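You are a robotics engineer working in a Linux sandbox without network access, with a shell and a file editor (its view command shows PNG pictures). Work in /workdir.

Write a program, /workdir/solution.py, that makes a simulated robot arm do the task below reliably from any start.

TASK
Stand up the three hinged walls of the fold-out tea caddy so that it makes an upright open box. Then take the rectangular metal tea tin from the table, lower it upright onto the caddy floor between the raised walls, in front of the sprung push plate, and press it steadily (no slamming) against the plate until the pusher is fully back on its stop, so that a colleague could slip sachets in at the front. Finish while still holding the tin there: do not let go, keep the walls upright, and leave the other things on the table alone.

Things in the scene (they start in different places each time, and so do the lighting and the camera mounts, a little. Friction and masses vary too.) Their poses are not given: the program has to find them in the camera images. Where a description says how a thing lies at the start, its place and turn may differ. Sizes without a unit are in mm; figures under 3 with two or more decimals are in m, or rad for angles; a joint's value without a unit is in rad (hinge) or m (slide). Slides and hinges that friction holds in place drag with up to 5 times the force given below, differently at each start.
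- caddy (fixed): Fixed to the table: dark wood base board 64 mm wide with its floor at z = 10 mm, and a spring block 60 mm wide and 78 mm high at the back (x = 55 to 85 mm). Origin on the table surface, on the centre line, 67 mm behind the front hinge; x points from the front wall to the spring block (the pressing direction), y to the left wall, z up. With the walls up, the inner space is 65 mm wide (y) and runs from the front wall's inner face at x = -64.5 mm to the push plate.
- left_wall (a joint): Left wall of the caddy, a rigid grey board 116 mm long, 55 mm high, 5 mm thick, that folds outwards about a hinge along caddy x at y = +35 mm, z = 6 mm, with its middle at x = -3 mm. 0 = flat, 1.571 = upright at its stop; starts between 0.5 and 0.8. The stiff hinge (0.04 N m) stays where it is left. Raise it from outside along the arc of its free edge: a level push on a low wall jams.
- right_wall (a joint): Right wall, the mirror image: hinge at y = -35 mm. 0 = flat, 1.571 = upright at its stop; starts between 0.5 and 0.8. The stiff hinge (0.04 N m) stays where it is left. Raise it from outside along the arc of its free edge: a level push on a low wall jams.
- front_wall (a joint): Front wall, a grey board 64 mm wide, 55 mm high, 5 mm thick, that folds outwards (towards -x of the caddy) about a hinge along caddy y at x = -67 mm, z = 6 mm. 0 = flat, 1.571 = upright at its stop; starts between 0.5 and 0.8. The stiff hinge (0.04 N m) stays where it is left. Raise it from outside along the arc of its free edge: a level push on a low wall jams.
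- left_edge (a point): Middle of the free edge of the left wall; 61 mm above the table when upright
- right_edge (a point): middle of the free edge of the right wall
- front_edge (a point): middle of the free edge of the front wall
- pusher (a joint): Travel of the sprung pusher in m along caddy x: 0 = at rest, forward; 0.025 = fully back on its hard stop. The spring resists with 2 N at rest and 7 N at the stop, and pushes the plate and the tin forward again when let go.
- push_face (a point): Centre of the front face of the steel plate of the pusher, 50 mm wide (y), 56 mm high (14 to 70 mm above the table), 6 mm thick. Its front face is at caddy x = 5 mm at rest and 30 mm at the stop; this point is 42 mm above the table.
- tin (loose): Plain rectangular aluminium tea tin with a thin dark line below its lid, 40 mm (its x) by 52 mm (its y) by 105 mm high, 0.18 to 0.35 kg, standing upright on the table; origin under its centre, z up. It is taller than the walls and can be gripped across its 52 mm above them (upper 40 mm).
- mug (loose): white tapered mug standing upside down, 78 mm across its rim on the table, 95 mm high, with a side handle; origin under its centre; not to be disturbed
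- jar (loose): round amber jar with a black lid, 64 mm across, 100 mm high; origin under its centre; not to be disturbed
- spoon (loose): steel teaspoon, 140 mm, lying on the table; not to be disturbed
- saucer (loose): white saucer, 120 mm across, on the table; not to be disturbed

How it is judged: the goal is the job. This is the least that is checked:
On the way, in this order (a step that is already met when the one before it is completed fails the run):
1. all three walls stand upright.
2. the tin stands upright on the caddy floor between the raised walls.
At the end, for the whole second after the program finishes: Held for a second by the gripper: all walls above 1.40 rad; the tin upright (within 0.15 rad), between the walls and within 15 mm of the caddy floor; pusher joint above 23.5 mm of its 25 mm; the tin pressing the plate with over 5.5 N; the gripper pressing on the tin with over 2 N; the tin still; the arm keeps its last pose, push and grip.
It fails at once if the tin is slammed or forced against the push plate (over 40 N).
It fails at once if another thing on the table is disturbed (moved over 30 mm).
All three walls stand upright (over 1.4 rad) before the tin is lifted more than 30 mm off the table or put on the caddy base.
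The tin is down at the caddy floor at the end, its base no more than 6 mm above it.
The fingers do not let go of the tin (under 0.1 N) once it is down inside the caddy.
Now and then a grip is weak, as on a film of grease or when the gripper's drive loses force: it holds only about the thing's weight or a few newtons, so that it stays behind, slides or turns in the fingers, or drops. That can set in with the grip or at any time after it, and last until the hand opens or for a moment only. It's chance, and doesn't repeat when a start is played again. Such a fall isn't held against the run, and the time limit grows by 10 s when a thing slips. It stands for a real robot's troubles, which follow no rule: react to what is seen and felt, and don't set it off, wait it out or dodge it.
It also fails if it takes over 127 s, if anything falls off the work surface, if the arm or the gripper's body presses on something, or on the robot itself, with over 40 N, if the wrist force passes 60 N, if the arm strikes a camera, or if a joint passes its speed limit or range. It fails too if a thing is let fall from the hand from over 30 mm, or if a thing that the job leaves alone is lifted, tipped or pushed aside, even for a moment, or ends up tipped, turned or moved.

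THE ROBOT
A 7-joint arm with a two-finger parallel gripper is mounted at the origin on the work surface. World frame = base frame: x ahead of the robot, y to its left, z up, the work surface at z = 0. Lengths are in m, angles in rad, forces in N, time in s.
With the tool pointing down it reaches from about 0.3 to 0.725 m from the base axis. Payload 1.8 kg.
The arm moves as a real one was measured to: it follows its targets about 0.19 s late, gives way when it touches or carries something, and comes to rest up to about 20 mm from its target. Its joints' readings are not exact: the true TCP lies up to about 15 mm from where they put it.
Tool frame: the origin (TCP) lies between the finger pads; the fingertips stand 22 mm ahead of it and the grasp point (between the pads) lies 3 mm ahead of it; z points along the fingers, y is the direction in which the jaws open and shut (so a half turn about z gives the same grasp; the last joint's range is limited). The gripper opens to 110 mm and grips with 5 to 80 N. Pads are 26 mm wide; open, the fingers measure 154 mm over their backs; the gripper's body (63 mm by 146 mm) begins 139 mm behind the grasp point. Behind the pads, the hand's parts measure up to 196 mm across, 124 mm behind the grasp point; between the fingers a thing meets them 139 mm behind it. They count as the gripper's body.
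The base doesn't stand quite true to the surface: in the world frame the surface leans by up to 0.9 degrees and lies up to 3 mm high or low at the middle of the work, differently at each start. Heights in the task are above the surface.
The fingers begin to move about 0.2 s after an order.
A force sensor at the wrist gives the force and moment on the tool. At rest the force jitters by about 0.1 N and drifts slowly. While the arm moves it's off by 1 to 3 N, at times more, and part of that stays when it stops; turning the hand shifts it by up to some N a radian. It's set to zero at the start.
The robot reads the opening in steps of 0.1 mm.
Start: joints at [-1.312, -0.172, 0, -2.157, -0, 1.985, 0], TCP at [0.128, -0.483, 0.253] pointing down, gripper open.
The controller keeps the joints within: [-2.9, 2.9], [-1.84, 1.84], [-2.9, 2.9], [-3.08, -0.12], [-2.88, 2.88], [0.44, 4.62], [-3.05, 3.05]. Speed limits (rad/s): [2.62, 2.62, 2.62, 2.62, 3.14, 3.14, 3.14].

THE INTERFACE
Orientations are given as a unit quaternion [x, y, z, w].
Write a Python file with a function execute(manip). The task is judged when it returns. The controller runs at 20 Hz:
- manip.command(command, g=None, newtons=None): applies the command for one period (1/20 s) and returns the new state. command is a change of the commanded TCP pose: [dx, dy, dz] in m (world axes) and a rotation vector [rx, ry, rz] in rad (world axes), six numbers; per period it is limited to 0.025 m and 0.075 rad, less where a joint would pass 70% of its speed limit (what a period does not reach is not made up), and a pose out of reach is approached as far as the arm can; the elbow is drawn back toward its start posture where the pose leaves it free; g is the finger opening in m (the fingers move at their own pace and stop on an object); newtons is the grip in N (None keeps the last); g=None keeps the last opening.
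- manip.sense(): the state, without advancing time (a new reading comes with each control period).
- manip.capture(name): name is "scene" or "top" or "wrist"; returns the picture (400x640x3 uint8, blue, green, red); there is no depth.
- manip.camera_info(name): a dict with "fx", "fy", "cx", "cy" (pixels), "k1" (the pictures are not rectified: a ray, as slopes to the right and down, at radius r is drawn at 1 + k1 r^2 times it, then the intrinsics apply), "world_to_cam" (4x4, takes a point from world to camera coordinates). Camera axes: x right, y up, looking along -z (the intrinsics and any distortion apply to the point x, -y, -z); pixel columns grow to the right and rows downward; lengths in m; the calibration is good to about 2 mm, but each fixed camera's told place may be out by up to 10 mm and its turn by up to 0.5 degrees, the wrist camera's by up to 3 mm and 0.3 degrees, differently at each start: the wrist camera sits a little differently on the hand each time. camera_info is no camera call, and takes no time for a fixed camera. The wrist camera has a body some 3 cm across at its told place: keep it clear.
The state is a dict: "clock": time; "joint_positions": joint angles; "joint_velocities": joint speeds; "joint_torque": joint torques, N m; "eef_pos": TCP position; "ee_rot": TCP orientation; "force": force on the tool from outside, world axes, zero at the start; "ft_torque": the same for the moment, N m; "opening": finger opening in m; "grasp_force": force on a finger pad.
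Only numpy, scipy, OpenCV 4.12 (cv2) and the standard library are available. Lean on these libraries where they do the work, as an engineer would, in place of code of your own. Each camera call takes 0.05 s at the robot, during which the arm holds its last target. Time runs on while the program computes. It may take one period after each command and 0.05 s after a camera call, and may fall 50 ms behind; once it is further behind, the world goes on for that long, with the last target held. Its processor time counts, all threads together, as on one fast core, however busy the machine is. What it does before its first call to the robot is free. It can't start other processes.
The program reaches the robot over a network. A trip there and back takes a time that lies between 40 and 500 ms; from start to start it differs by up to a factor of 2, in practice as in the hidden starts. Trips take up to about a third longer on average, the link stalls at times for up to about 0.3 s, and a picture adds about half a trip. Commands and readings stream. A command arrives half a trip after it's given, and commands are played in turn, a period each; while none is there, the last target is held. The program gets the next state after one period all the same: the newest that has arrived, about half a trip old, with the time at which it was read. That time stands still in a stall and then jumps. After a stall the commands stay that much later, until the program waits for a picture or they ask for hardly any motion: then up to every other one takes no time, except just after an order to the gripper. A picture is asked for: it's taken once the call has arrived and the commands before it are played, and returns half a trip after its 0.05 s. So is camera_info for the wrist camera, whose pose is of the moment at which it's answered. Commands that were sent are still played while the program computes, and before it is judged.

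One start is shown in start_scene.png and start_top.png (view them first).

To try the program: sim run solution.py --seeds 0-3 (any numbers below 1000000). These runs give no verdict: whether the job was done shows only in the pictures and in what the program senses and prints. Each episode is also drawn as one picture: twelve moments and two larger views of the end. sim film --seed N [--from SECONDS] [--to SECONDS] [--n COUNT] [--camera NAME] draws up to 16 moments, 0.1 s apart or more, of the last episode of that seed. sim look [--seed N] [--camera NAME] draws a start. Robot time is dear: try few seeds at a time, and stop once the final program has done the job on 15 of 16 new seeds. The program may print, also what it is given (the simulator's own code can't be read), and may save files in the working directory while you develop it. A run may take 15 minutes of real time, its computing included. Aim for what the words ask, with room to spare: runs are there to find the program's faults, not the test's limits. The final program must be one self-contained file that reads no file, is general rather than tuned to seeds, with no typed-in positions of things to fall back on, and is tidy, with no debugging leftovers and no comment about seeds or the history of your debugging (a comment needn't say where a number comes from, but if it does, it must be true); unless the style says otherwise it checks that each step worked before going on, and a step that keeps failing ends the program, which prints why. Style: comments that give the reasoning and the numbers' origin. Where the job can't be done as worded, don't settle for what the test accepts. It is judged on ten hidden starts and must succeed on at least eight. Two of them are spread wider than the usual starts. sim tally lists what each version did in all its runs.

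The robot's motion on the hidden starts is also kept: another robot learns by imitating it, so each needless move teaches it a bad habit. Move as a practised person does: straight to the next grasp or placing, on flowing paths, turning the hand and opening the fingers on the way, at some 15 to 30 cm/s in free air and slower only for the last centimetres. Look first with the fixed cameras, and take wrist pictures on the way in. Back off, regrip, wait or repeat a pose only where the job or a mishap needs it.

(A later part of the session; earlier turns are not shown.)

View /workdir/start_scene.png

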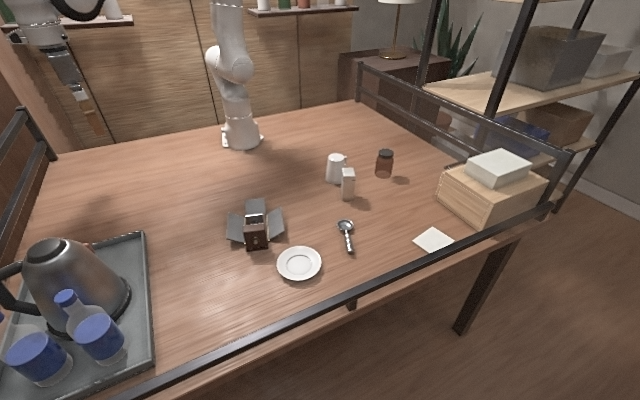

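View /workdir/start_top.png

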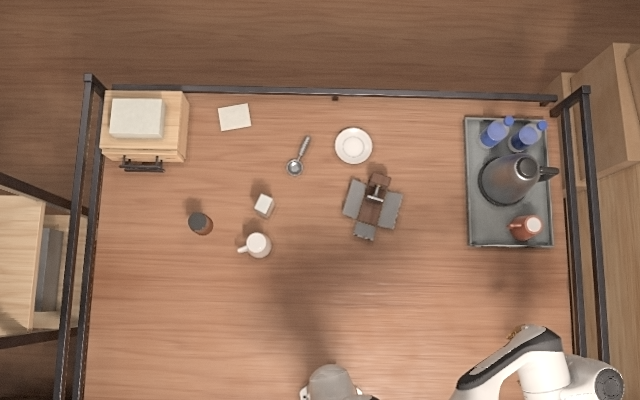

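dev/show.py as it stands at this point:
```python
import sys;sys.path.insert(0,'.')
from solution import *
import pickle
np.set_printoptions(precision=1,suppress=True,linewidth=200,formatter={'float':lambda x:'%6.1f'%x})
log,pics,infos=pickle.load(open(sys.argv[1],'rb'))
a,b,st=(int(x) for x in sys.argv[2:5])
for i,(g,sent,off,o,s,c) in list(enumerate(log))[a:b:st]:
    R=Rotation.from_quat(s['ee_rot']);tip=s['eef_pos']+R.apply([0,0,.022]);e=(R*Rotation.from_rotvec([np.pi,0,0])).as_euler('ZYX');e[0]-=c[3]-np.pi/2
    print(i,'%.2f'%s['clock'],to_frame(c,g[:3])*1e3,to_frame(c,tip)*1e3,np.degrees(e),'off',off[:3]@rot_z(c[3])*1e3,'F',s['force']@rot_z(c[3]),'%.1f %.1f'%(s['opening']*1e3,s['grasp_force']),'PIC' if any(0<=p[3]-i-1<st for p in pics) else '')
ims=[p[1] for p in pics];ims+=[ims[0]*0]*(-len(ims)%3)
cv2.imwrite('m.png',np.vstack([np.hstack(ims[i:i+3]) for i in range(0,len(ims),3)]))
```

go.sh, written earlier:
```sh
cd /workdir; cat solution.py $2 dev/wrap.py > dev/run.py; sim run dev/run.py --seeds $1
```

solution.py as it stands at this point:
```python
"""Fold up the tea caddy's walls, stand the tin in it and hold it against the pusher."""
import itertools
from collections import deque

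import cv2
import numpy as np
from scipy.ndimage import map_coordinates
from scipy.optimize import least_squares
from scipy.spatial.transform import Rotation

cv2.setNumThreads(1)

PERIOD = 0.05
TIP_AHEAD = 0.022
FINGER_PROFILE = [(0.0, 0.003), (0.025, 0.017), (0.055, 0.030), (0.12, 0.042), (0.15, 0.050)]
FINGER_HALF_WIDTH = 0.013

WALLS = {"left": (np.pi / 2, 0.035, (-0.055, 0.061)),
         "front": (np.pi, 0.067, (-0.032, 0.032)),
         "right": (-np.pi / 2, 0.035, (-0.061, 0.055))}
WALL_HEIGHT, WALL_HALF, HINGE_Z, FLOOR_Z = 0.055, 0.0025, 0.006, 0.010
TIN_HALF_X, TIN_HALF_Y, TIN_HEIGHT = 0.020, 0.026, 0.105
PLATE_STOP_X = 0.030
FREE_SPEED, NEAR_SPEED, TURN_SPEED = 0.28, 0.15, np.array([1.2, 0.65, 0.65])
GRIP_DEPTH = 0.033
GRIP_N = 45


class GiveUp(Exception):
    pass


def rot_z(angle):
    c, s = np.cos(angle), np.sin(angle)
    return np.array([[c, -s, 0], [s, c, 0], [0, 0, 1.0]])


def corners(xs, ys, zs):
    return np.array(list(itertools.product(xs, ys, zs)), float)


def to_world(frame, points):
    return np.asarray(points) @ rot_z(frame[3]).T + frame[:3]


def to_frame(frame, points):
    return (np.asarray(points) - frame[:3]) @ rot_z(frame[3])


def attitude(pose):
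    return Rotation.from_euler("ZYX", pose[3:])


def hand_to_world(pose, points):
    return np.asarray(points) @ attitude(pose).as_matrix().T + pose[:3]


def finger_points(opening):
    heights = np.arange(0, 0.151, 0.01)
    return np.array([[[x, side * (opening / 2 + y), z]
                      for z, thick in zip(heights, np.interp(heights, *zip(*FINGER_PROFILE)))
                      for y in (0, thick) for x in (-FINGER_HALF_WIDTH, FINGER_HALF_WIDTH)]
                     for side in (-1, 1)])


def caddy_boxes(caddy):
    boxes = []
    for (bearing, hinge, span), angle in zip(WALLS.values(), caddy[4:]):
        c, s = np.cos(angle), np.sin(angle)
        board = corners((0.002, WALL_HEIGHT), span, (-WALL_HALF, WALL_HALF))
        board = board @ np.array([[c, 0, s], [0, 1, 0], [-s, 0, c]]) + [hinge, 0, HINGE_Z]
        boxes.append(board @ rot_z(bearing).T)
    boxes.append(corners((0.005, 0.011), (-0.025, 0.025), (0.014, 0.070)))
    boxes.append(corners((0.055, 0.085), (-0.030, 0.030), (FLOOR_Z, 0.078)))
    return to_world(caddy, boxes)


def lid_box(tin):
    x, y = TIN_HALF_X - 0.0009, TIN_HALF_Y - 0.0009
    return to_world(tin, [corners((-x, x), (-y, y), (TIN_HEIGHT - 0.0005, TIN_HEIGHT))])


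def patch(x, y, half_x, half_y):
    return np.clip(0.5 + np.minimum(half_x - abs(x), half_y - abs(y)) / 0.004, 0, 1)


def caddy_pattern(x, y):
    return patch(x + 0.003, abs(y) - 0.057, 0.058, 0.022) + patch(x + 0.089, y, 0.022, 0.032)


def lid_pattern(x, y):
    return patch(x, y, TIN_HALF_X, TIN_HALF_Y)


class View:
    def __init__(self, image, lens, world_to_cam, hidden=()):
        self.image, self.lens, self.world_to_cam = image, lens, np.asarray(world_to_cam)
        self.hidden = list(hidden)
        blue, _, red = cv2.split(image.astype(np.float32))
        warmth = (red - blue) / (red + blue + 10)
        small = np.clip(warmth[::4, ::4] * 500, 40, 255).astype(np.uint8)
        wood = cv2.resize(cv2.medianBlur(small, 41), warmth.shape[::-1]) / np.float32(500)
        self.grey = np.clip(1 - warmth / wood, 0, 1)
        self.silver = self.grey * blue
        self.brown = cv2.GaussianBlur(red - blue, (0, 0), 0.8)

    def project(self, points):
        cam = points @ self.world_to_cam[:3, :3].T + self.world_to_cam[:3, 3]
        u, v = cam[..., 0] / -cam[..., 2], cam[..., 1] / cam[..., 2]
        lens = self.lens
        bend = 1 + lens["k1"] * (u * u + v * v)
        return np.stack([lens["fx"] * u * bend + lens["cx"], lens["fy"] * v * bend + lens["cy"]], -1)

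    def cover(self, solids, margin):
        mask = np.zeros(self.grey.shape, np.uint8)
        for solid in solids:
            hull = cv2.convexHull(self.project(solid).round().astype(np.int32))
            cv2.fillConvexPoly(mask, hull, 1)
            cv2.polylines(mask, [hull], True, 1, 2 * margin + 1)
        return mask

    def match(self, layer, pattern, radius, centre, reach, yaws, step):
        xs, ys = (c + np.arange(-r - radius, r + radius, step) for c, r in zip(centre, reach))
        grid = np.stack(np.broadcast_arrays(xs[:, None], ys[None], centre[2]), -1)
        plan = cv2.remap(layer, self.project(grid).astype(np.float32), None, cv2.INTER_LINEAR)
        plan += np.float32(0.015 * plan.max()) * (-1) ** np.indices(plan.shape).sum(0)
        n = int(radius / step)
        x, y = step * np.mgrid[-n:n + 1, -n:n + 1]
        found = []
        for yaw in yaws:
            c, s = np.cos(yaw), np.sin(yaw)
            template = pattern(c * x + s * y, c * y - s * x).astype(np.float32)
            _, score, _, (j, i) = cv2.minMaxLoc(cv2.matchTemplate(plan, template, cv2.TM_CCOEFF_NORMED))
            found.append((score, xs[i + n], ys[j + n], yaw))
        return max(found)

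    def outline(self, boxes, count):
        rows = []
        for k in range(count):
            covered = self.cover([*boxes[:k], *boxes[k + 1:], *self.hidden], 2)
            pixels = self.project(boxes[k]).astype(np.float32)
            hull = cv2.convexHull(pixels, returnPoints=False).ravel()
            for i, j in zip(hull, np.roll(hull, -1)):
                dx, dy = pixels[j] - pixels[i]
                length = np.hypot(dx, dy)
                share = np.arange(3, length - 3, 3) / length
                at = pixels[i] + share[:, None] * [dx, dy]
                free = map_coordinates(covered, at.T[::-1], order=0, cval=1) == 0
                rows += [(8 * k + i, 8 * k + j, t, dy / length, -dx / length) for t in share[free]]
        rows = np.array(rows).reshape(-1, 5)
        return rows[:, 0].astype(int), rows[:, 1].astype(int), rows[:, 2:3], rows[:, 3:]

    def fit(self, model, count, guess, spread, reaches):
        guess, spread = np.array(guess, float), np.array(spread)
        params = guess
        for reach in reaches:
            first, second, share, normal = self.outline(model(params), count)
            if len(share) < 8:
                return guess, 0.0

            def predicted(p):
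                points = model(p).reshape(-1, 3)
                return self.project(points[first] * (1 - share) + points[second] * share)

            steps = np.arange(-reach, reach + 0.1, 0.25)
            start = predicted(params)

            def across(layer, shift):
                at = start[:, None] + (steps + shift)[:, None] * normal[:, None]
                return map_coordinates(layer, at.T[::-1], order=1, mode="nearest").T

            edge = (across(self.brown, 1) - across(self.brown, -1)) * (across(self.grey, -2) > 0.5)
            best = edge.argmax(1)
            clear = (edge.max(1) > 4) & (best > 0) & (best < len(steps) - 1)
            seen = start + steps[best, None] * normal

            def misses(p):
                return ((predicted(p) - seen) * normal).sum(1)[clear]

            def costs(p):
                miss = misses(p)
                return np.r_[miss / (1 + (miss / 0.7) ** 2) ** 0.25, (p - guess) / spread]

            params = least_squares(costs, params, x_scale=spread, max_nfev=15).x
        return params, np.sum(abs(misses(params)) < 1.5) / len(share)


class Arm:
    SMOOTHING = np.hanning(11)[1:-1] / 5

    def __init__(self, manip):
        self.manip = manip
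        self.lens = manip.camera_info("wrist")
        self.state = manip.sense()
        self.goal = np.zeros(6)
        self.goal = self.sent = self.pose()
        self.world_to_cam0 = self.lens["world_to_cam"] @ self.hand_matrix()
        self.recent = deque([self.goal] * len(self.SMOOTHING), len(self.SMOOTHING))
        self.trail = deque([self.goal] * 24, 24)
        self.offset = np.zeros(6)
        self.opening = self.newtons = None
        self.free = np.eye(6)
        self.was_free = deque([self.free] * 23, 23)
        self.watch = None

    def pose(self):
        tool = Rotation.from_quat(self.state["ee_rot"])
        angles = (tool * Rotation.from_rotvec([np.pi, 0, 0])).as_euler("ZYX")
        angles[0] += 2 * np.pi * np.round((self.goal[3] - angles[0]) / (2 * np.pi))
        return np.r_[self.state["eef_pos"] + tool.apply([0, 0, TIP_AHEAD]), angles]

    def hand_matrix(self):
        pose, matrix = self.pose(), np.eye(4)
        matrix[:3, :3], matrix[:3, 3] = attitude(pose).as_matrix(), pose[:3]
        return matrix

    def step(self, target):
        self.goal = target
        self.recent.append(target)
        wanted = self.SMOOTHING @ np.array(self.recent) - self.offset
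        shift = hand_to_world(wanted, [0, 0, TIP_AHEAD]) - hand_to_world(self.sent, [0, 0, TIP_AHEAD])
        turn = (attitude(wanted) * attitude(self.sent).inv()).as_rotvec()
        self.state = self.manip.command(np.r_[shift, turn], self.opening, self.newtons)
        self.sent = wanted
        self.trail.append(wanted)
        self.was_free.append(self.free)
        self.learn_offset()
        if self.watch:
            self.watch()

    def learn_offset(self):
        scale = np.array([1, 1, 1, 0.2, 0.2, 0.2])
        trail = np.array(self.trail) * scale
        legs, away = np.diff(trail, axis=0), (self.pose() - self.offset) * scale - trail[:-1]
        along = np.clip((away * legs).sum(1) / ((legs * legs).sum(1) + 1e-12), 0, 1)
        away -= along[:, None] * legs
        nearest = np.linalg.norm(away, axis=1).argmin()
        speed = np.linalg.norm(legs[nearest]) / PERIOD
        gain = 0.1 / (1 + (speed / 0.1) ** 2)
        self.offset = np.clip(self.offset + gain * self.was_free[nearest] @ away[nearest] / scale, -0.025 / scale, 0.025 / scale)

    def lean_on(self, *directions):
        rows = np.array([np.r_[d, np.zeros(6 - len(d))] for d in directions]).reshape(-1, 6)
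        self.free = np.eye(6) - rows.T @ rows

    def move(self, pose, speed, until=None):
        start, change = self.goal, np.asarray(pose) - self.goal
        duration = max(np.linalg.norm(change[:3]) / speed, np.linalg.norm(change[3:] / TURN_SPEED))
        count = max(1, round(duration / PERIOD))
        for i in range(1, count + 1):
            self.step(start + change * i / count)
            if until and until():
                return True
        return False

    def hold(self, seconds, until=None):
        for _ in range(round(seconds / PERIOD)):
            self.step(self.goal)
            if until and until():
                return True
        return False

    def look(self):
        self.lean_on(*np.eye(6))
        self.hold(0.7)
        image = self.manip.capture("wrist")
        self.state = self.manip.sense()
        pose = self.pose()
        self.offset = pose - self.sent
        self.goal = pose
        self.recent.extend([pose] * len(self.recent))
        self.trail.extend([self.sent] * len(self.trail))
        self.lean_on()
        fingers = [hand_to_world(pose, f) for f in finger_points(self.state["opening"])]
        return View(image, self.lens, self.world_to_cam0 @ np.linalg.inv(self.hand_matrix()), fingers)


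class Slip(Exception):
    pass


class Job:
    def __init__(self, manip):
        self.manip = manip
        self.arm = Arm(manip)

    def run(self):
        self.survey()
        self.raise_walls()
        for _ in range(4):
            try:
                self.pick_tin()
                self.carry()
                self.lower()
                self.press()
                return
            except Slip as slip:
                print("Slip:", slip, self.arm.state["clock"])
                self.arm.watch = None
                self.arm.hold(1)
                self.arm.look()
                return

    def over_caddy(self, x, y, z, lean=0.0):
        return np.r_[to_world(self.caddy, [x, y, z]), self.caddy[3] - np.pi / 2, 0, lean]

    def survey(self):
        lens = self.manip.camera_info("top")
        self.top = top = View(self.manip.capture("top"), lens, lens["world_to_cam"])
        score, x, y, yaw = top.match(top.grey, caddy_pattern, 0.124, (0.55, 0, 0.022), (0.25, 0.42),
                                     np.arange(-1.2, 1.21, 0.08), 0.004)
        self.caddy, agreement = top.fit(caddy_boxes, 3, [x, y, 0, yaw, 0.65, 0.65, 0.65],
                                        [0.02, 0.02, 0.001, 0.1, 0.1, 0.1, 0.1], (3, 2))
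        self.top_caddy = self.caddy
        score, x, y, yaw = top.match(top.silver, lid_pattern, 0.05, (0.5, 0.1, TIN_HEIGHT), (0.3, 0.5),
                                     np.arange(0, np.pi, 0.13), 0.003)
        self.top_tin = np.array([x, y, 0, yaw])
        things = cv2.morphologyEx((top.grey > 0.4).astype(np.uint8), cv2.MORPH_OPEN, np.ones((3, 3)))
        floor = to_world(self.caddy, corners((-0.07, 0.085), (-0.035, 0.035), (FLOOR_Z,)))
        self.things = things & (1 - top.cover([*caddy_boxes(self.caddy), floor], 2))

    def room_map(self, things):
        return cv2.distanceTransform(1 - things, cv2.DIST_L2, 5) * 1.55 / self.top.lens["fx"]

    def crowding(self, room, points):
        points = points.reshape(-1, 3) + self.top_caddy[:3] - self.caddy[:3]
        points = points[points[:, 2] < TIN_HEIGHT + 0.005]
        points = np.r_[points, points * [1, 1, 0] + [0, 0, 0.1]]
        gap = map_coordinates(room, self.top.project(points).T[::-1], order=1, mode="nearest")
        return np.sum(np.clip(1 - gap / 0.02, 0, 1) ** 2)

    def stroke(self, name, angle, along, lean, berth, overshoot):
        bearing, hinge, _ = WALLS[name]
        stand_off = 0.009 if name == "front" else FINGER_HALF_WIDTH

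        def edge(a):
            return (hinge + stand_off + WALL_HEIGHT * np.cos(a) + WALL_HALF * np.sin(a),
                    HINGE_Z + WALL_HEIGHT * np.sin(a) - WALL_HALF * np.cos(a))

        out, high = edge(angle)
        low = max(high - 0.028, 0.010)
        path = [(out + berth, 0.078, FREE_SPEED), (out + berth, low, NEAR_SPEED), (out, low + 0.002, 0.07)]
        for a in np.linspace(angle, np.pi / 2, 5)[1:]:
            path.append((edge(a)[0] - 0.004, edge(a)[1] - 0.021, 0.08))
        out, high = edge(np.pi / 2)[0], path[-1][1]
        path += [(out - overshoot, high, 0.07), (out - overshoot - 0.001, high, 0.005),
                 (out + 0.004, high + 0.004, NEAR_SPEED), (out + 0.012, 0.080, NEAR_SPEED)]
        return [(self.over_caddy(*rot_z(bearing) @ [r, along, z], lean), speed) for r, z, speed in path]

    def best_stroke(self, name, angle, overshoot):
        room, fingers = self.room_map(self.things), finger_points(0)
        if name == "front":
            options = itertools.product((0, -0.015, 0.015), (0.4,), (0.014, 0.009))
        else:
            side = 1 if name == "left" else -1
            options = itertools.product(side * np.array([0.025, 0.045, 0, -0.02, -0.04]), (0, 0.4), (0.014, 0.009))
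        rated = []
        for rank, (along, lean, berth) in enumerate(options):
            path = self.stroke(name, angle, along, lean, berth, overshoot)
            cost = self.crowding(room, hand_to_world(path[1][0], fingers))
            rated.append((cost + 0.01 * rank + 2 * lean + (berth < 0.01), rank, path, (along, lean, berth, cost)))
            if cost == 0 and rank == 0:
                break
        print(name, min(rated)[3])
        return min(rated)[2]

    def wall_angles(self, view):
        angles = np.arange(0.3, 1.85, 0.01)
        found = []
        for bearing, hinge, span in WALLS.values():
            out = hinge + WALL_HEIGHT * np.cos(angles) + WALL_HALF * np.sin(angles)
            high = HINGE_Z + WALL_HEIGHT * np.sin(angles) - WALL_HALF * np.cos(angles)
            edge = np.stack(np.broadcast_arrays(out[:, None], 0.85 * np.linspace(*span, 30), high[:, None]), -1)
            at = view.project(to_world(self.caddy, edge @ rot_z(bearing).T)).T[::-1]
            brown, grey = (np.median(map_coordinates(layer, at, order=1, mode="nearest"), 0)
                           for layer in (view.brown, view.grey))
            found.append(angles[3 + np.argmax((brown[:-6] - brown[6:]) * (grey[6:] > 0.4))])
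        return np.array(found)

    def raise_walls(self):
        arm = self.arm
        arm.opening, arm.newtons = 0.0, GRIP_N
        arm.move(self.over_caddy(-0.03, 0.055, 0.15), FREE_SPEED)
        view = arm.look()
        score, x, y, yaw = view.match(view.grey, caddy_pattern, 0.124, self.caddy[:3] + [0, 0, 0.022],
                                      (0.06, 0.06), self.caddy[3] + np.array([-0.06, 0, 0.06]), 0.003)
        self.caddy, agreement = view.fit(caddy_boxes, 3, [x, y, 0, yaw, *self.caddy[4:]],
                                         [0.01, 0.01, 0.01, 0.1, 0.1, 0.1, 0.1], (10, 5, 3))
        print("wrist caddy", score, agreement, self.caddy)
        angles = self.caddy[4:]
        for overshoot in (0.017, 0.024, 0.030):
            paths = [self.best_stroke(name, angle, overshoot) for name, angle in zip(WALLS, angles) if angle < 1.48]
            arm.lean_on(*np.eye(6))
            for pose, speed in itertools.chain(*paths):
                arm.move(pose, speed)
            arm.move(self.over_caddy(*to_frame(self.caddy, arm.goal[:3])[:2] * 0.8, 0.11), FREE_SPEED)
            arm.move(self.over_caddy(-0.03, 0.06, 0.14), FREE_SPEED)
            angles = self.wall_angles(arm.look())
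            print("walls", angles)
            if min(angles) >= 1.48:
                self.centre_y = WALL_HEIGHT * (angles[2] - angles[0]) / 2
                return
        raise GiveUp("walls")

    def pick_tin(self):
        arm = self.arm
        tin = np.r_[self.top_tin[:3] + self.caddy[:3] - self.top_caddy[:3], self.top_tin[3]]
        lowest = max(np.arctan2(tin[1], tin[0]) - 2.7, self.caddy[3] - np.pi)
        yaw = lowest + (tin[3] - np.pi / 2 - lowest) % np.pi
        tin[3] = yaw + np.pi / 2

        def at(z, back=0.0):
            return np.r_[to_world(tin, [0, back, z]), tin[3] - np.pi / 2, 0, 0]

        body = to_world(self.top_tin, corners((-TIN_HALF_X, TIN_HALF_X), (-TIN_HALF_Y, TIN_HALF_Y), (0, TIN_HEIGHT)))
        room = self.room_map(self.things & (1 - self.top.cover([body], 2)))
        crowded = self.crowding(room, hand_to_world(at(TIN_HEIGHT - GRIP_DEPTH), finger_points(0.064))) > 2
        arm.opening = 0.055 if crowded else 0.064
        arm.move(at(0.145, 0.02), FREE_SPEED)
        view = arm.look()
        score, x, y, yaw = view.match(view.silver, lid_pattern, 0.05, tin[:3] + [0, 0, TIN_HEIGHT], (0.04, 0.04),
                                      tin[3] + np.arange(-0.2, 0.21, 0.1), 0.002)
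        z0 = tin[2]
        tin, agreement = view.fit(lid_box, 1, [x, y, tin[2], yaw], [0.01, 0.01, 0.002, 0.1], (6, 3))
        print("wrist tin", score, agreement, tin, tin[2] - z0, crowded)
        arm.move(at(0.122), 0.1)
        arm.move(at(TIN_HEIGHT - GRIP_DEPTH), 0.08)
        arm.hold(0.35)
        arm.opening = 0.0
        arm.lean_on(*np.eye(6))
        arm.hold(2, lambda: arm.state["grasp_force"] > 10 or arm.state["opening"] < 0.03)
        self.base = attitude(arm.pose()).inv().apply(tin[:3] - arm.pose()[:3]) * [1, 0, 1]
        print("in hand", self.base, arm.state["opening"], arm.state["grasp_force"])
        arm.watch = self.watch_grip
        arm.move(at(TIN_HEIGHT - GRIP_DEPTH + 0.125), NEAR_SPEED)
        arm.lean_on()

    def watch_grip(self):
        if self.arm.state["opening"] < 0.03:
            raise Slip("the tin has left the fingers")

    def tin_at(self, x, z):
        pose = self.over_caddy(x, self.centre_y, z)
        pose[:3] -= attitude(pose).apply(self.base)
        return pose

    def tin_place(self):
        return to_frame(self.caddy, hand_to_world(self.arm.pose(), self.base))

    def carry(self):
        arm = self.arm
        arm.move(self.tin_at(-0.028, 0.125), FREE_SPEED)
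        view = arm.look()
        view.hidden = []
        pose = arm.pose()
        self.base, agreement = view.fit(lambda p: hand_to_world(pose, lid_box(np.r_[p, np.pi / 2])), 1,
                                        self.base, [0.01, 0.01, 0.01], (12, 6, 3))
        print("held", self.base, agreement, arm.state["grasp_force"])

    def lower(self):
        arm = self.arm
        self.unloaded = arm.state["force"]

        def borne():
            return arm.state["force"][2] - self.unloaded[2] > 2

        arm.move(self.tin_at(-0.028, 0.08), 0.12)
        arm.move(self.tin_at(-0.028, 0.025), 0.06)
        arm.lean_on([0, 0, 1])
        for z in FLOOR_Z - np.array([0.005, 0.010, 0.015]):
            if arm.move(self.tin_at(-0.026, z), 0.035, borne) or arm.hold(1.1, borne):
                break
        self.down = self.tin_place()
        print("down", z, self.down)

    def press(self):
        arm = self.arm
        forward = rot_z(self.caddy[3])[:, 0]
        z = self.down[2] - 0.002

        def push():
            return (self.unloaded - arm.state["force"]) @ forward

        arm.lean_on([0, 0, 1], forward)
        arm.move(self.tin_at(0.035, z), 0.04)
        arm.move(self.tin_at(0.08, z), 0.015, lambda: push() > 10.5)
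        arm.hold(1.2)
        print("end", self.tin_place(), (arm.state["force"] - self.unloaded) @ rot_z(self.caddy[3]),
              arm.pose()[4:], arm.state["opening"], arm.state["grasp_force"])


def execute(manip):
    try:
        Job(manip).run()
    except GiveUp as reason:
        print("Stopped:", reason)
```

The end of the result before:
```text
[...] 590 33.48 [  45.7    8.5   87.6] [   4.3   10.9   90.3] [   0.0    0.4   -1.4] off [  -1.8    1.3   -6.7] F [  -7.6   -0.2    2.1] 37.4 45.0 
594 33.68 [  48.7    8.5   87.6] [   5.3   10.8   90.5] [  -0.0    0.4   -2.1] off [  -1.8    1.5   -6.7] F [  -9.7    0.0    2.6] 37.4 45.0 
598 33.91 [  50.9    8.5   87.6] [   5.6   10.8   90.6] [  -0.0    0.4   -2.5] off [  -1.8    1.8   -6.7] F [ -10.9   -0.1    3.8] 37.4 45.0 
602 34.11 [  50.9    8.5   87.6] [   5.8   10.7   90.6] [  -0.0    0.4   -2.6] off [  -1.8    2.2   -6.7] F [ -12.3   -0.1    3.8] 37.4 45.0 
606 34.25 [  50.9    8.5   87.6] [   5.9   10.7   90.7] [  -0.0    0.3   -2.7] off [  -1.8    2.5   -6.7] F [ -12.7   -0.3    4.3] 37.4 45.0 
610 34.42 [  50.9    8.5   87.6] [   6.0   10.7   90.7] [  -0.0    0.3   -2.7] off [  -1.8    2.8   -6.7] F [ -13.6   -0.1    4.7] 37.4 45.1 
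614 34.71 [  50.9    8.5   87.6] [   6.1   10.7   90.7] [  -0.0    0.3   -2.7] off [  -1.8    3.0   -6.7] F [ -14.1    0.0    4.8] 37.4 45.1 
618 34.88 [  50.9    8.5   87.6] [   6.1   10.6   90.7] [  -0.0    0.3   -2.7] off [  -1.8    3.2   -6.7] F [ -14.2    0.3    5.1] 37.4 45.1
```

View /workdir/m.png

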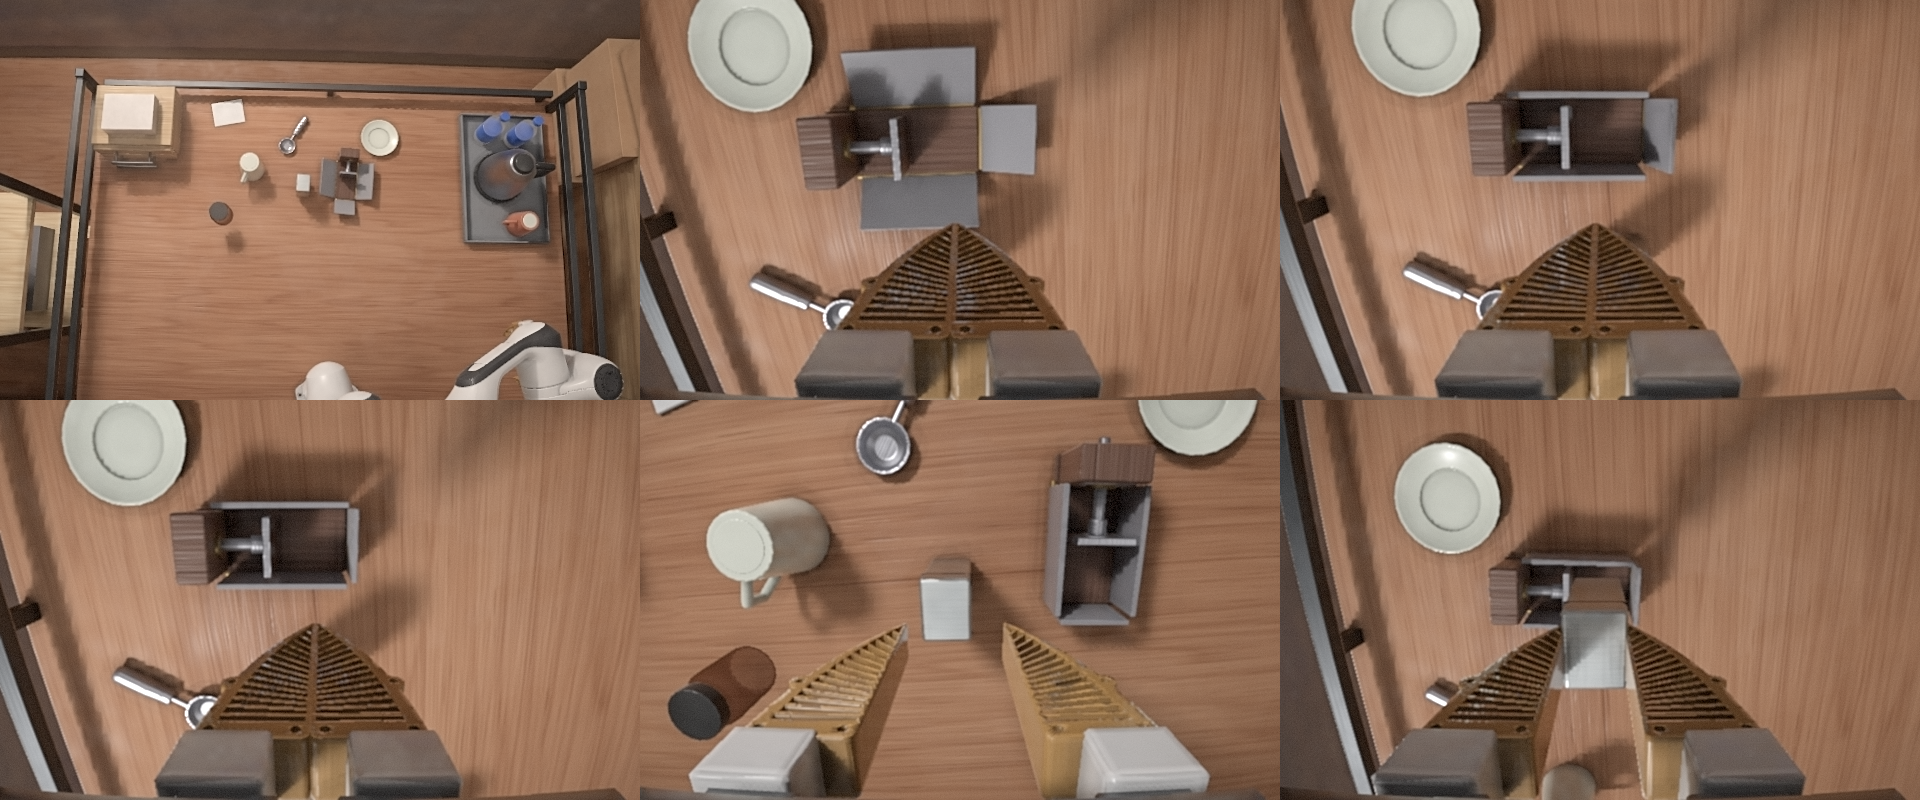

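```bash
cd /workdir; cat > dev/ed.py <<'E'
s=open('/workdir/solution.py').read()
def rep(a,b):
    global s
    assert s.count(a)==1,a
    s=s.replace(a,b);open('/workdir/solution.py','w').write(s)
E
cat > dev/ed2.py <<'E'
from ed import *
rep('''        low = max(high - 0.028, 0.010)
        path = [(out + berth, 0.078, FREE_SPEED), (out + berth, low, NEAR_SPEED), (out, low + 0.002, 0.07)]
        for a in np.linspace(angle, np.pi / 2, 5)[1:]:
            path.append((edge(a)[0] - 0.004, edge(a)[1] - 0.021, 0.08))''','''        low = max(high - 0.028, 0.008)
        path = [(out + berth, 0.078, FREE_SPEED), (out + berth, low, NEAR_SPEED), (out + 0.004, low, 0.05)]
        for a in np.linspace(angle, np.pi / 2, 5)[1:]:
            path.append((edge(a)[0], edge(a)[1] - 0.015, 0.07))''')
rep('''        duration = max(np.linalg.norm(change[:3]) / speed, np.linalg.norm(change[3:] / TURN_SPEED))''',
'''        wrist_way = hand_to_world(pose, [0, 0, 0.39]) - hand_to_world(start, [0, 0, 0.39])
        duration = max(np.linalg.norm(change[:3]) / speed, np.linalg.norm(wrist_way) / 0.32,
                       np.linalg.norm(change[3:] / TURN_SPEED))''')
rep('''    def look(self):
        self.lean_on(*np.eye(6))
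        self.hold(0.7)
''','''    def look_from(self, pose):
        way = pose - self.goal
        self.lean_on(*np.eye(6))
        self.move(pose - way * min(1, 0.025 / (np.linalg.norm(way[:3]) + 1e-9)), FREE_SPEED)
        self.move(pose, 0.09)
        self.hold(0.75)
''')
rep('''        arm.move(self.over_caddy(-0.03, 0.055, 0.15), FREE_SPEED)
        view = arm.look()''','''        view = arm.look_from(self.over_caddy(-0.03, 0.055, 0.15))''')
rep('''            arm.move(self.over_caddy(-0.03, 0.06, 0.14), FREE_SPEED)
            angles = self.wall_angles(arm.look())''','''            angles = self.wall_angles(arm.look_from(self.over_caddy(-0.03, 0.06, 0.14)))''')
rep('''        arm.move(at(0.145, 0.02), FREE_SPEED)
        view = arm.look()''','''        view = arm.look_from(at(0.145, 0.02))''')
rep('''        arm.move(self.tin_at(-0.028, 0.125), FREE_SPEED)
        view = arm.look()''','''        view = arm.look_from(self.tin_at(-0.028, 0.125))''')
rep("self.arm.look()","self.arm.look_from(self.arm.goal)")
rep("[0.005, 0.010, 0.015]","[0.008, 0.014, 0.020]")
rep("self.down[2] - 0.002","self.down[2] - 0.001")
E
python3 dev/ed2.py; cat > dev/truth.py <<'E'

_press=Job.press
def _p(self):
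    _press(self);a=self.arm;a.watch=None
    a.move(self.tin_at(-0.016,self.down[2]),0.08);a.hold(.6);y=self.tin_place()[1];a.opening=0.06;a.hold(.7)
    a.move(self.over_caddy(-.016,0,.13),.2)
    v=a.look_from(self.over_caddy(-.016,.08,.15));v.hidden=[]
    w=self.wall_angles(v);t,q=v.fit(lid_box,1,np.r_[to_world(self.caddy,[-.016,0,.01]),self.caddy[3]],[.01,.01,.001,.1],(8,4,3))
    print('TRUTH walls',w,'tin y vs walls',to_frame(self.caddy,t[:3])[1]-.055*(w[2]-w[0])/2,q,'believed',y-self.centre_y)
Job.press=_p
E
sh dev/go.sh 59,3,4,5 dev/truth.py
```

```text
seed 59: ran (37.18 s, 0.13 s of it while the program computed)
  peaks (forces smoothed over 0.04 s; joint_speed as a share of its limit): {'wrist_N': 19.5, 'joint_speed': 0.47}
  printed:
    wrist caddy 0.801184892654419 1.0 [ 0.6571 -0.0638  0.0087 -0.0436  0.5466  0.5336  0.5935]
    left (np.float64(-0.04), 0, 0.014, np.float32(0.9820131))
    front (0, 0.4, 0.014, np.float32(0.0))
    right (np.float64(-0.025), 0, 0.014, np.float32(0.0))
    walls [1.53 1.54 1.6 ]
    wrist tin 0.9608010053634644 1.0 [0.6213 0.0791 0.0085 1.5448] -5.8708688828559494e-05 False
    in hand [ 0.0045  0.     -0.0758] 0.03816 36.57150635734524
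    held [ 0.003   0.0017 -0.0792] 0.9101123595505618 44.86872879562725
    down 0.002 [-0.027   0.0031  0.0088]
    end [0.0048 0.0039 0.01  ] [-14.2     -0.7989   5.7907] [ 0.0065 -0.0472] 0.038054 45.022037309372536
    TRUTH walls [1.53 1.56 1.6 ] tin y vs walls -0.007011866698628959 0.4177215189873418 believed 0.002628557706888084
    /workdir/data/r_643_-63.pkl
seed 3: ran (37.22 s, 0.12 s of it while the program computed)
  peaks (forces smoothed over 0.04 s; joint_speed as a share of its limit): {'wrist_N': 21.54, 'joint_speed': 0.68}
  printed:
    wrist caddy 0.882332444190979 1.0 [ 0.5454 -0.1155  0.0036  0.0797  0.5349  0.6716  0.6641]
    left (np.float64(0.025), 0, 0.014, np.float32(0.0))
    front (0, 0.4, 0.014, np.float32(0.0))
    right (np.float64(-0.025), 0, 0.014, np.float32(0.0))
    walls [1.57 1.56 1.56]
    wrist tin 0.9574387073516846 0.9577464788732394 [0.6571 0.2908 0.008  0.5502] 0.004483070899988411 False
    in hand [-0.0013 -0.     -0.0732] 0.038054 44.8795741401409
    held [-0.0031  0.0002 -0.0744] 0.9666666666666667 44.882653265449335
    down 0.002 [-0.0285 -0.0028  0.008 ]
    end [0.0044 0.0002 0.0096] [-14.2274  -0.6693   7.2194] [ 0.0095 -0.0381] 0.037948 44.92151946804435
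    TRUTH walls [1.57 1.57 1.56] tin y vs walls 0.004897183541059939 0.33766233766233766 believed -0.0002892454361592385
    /workdir/data/r_536_-118.pkl
seed 4: ran (35.32 s, 0.17 s of it while the program computed)
  peaks (forces smoothed over 0.04 s; joint_speed as a share of its limit): {'wrist_N': 15.44, 'joint_speed': 0.5}
  printed:
    wrist caddy 0.8835267424583435 0.9963636363636363 [ 0.6363 -0.095   0.0062 -0.2205  0.6942  0.7575  0.6464]
    left (np.float64(0.025), 0, 0.014, np.float32(0.0))
    front (0, 0.4, 0.014, np.float32(0.0))
    right (np.float64(-0.025), 0, 0.014, np.float32(0.0))
    walls [1.56 1.55 1.58]
    wrist tin 0.9705860018730164 1.0 [ 0.658   0.201   0.0069 -0.0226] 0.0006978053757434859 False
    in hand [ 0.0002  0.     -0.0731] 0.038054 44.93139804073756
    held [-0.001  -0.0004 -0.074 ] 0.7802197802197802 44.930509698839586
    down 0.002 [-0.0285  0.0014  0.0104]
    end [0.0039 0.0014 0.0114] [-13.8076  -1.243    5.052 ] [ 0.0068 -0.0435] 0.038054 44.96079898802236
    TRUTH walls [1.56 1.57 1.58] tin y vs walls 0.004662613909860601 0.4675324675324675 believed 0.002930773592717683
    /workdir/data/r_615_-86.pkl
seed 5: ran (36.32 s, 0.12 s of it while the program computed)
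  peaks (forces smoothed over 0.04 s; joint_speed as a share of its limit): {'wrist_N': 16.3, 'joint_speed': 0.66}
  printed:
    wrist caddy 0.8788790702819824 1.0 [ 0.6189 -0.0244  0.0025 -0.1025  0.5316  0.6434  0.6337]
    left (np.float64(0.025), 0, 0.014, np.float32(0.0))
    front (0, 0.4, 0.014, np.float32(0.0))
    right (np.float64(-0.025), 0, 0.014, np.float32(0.0))
    walls [1.58 1.54 1.56]
    wrist tin 0.9468862414360046 1.0 [0.4332 0.1064 0.0042 1.326 ] 0.001734234239935953 False
    in hand [ 0.0031  0.     -0.073 ] 0.038054 44.884429572927615
    held [-0.0021 -0.0011 -0.086 ] 0.8372093023255814 44.9961421973731
    down 0.002 [-0.0265 -0.0018  0.0098]
    end [ 0.0045 -0.0021  0.0112] [-13.9167  -0.9816   6.4618] [-0.004  -0.0427] 0.036994 45.101066448769416
    TRUTH walls [1.57 1.56 1.56] tin y vs walls 0.005535912284409671 0.4605263157894737 believed 0.0007515065982407715
    /workdir/data/r_605_-15.pkl
seed 3 drawn, picture: /workdir/pics/film_14_3.png
seed 4 drawn, picture: /workdir/pics/film_14_4.png
seed 5 drawn, picture: /workdir/pics/film_14_5.png
seed 59 drawn, picture: /workdir/pics/film_14_59.png
4 run
```

```bash
cd /workdir; python3 dev/show.py data/r_605_-15.pkl 315 430 2 | cut -c1-10,33-60,115-; python3 - <<'E'
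import pickle,cv2,numpy as np
rows=[]
for f in ['643_-63','536_-118','615_-86','605_-15']:
    log,pics,infos=pickle.load(open(f'data/r_{f}.pkl','rb'))
    rows.append(np.vstack([cv2.resize(pics[-1][1][50:210,230:410],None,fx=2.5,fy=2.5,interpolation=cv2.INTER_CUBIC),cv2.resize(pics[-2][1][140:320,230:410],None,fx=2.5,fy=2.5,interpolation=cv2.INTER_CUBIC)]))
cv2.imwrite('m.png',np.hstack(rows))
E
```

View /workdir/m.png

```text
315 17.98  [-197.0  107.5  149.0] [  75   -0.4   -1.1] 64.0 0.0 
317 18.03  [-202.9  108.7  149.3] [  71    1.3    2.0] 64.0 0.0 
319 18.13  [-210.7  109.9  149.7] [  74   -0.3    0.3] 64.0 0.0 PIC
321 18.78  [-218.2  109.6  149.9] [  73   -0.4    0.0] 64.0 0.0 
323 18.88  [-218.2  109.7  149.9] [  72   -0.5    0.1] 64.0 0.0 
325 18.97  [-218.2  109.7  149.9] [  72   -0.3    0.1] 64.0 0.0 
327 19.05  [-218.2  109.7  149.9] [  71   -0.4    0.1] 64.0 0.0 
329 19.14  [-218.2  109.7  149.9] [  72   -0.4    0.2] 64.0 0.0 
331 19.28  [-217.9  109.9  149.8] [  72   -0.1    0.2] 64.0 0.0 
333 19.37  [-217.2  110.0  149.3] [  76    0.2    0.2] 64.0 0.0 
335 19.48  [-214.8  109.9  147.6] [  71    0.2    0.4] 64.0 0.0 
337 19.57  [-211.9  109.5  144.7] [  82    0.2    0.7] 64.0 0.0 
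339 19.66  [-208.1  109.1  139.6] [  83    0.8    0.4] 64.0 0.0 
341 19.78  [-203.6  108.6  129.9] [  81    0.3   -0.2] 64.0 0.0 
343 19.88  [-201.7  108.3  121.7] [  83    0.2    0.3] 64.0 0.0 
345 19.95  [-201.0  108.4  114.9] [  87   -1.0   -0.7] 64.0 0.0 
347 20.05  [-200.9  108.8  105.9] [  85   -0.7    0.0] 64.0 0.0 
349 20.18  [-201.2  109.6   95.1] [  82   -0.8   -0.1] 64.0 0.0 
351 20.25  [-201.3  109.9   90.1] [  83   -0.1    0.1] 64.0 0.0 
353 20.35  [-201.5  110.2   83.3] [  89   -1.1   -0.4] 64.0 0.0 
355 20.45  [-201.6  110.4   78.3] [  81   -0.2   -0.3] 64.0 0.0 
357 20.58  [-201.3  110.6   75.2] [  85   -0.3   -0.0] 63.4 0.0 
359 20.67  [-201.1  110.8   74.9] [  83    1.2    0.6] 41.1 0.7 
361 20.77  [-201.1  111.1   74.7] [  82   -1.0    1.4] 38.1 44.9 
363 20.82  [-201.1  111.1   74.7] [  84   -0.7    0.6] 38.1 44.9 
365 20.89  [-201.0  111.1   74.7] [  80   -0.6   -0.1] 39.2 13.7 
367 21.08  [-201.0  111.1   74.7] [  82   -0.5    0.1] 39.8 4.6 
369 21.18  [-201.0  111.1   74.7] [  80   -0.7    0.3] 39.8 4.6 
371 21.27  [-201.0  111.1   74.8] [  81   -0.8    0.2] 39.8 4.6 
373 21.38  [-200.9  111.2   74.8] [  80   -0.4    0.0] 39.8 4.6 
375 21.48  [-199.4  111.6   76.3] [  82   -0.9   -1.2] 39.8 4.6 
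377 21.58  [-197.0  112.0   83.0] [  87    0.1   -0.5] 39.6 4.6 
379 21.65  [-195.9  112.1   90.0] [  81   -1.1   -2.7] 37.0 45.0 
381 21.74  [-194.7  112.5  102.1] [  85   -1.0   -2.5] 37.0 45.0 
383 21.88  [-193.6  113.1  123.9] [  88    1.0   -1.7] 37.0 45.0 
385 21.98  [-193.2  113.3  139.8] [  85   -0.8   -2.5] 37.0 45.0 
387 22.08  [-193.3  113.3  154.9] [  85    0.2   -2.8] 37.0 45.0 
389 22.18  [-192.9  112.8  169.0] [  88    0.3   -0.9] 37.0 45.0 
391 22.27  [-191.1  111.8  179.5] [  85    0.4    0.7] 37.0 45.0 
393 22.36  [-186.3  109.3  188.1] [  78    1.9   -0.5] 37.0 45.0 
395 22.46  [-178.1  103.2  194.1] [  73    0.5   -1.2] 37.0 45.0 
397 22.49  [-174.7  100.5  195.3] [  76   -0.6   -0.9] 37.0 45.0 
399 22.59  [-163.4   91.0  196.9] [  61   -1.5   -1.7] 37.0 45.0 
401 22.78  [-138.7   72.8  195.6] [  51   -0.5   -1.5] 37.0 45.0 
403 22.86  [-128.2   66.3  194.9] [  48   -0.4   -2.7] 37.0 45.0 
405 22.96  [-113.8   58.2  194.2] [  47    1.8   -3.2] 37.0 45.0 
407 23.02  [-105.4   53.5  193.9] [  39   -0.0   -3.2] 37.0 45.0 
409 23.18  [ -83.1   40.5  193.6] [  25    0.8   -2.2] 37.0 45.0 
411 23.27  [ -70.9   33.0  193.5] [  10   -0.2   -2.9] 37.0 45.0 
413 23.38  [ -57.8   24.9  193.2] [  16   -1.4   -1.8] 37.0 45.0 
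415 23.48  [ -47.1   18.5  192.5] [   3    0.3   -1.7] 37.0 45.0 
417 23.55  [ -41.8   15.6  192.1] [   1    0.1   -3.2] 37.0 45.0 
419 23.65  [ -35.8   12.6  191.6] [   5   -0.8   -3.2] 37.0 45.0 PIC
421 24.32  [ -29.9   11.1  191.7] [   0   -0.4   -2.2] 37.0 45.0 
423 24.39  [ -29.9   11.1  191.7] [   1   -0.4   -2.1] 37.0 45.0 
425 24.49  [ -29.9   11.1  191.7] [   1   -0.5   -2.1] 37.0 45.0 
427 24.61  [ -29.9   11.1  191.7] [   0   -0.3   -2.2] 37.0 45.0 
429 24.66  [ -29.9   11.1  191.7] [   1   -0.4   -2.3] 37.0 45.0
```

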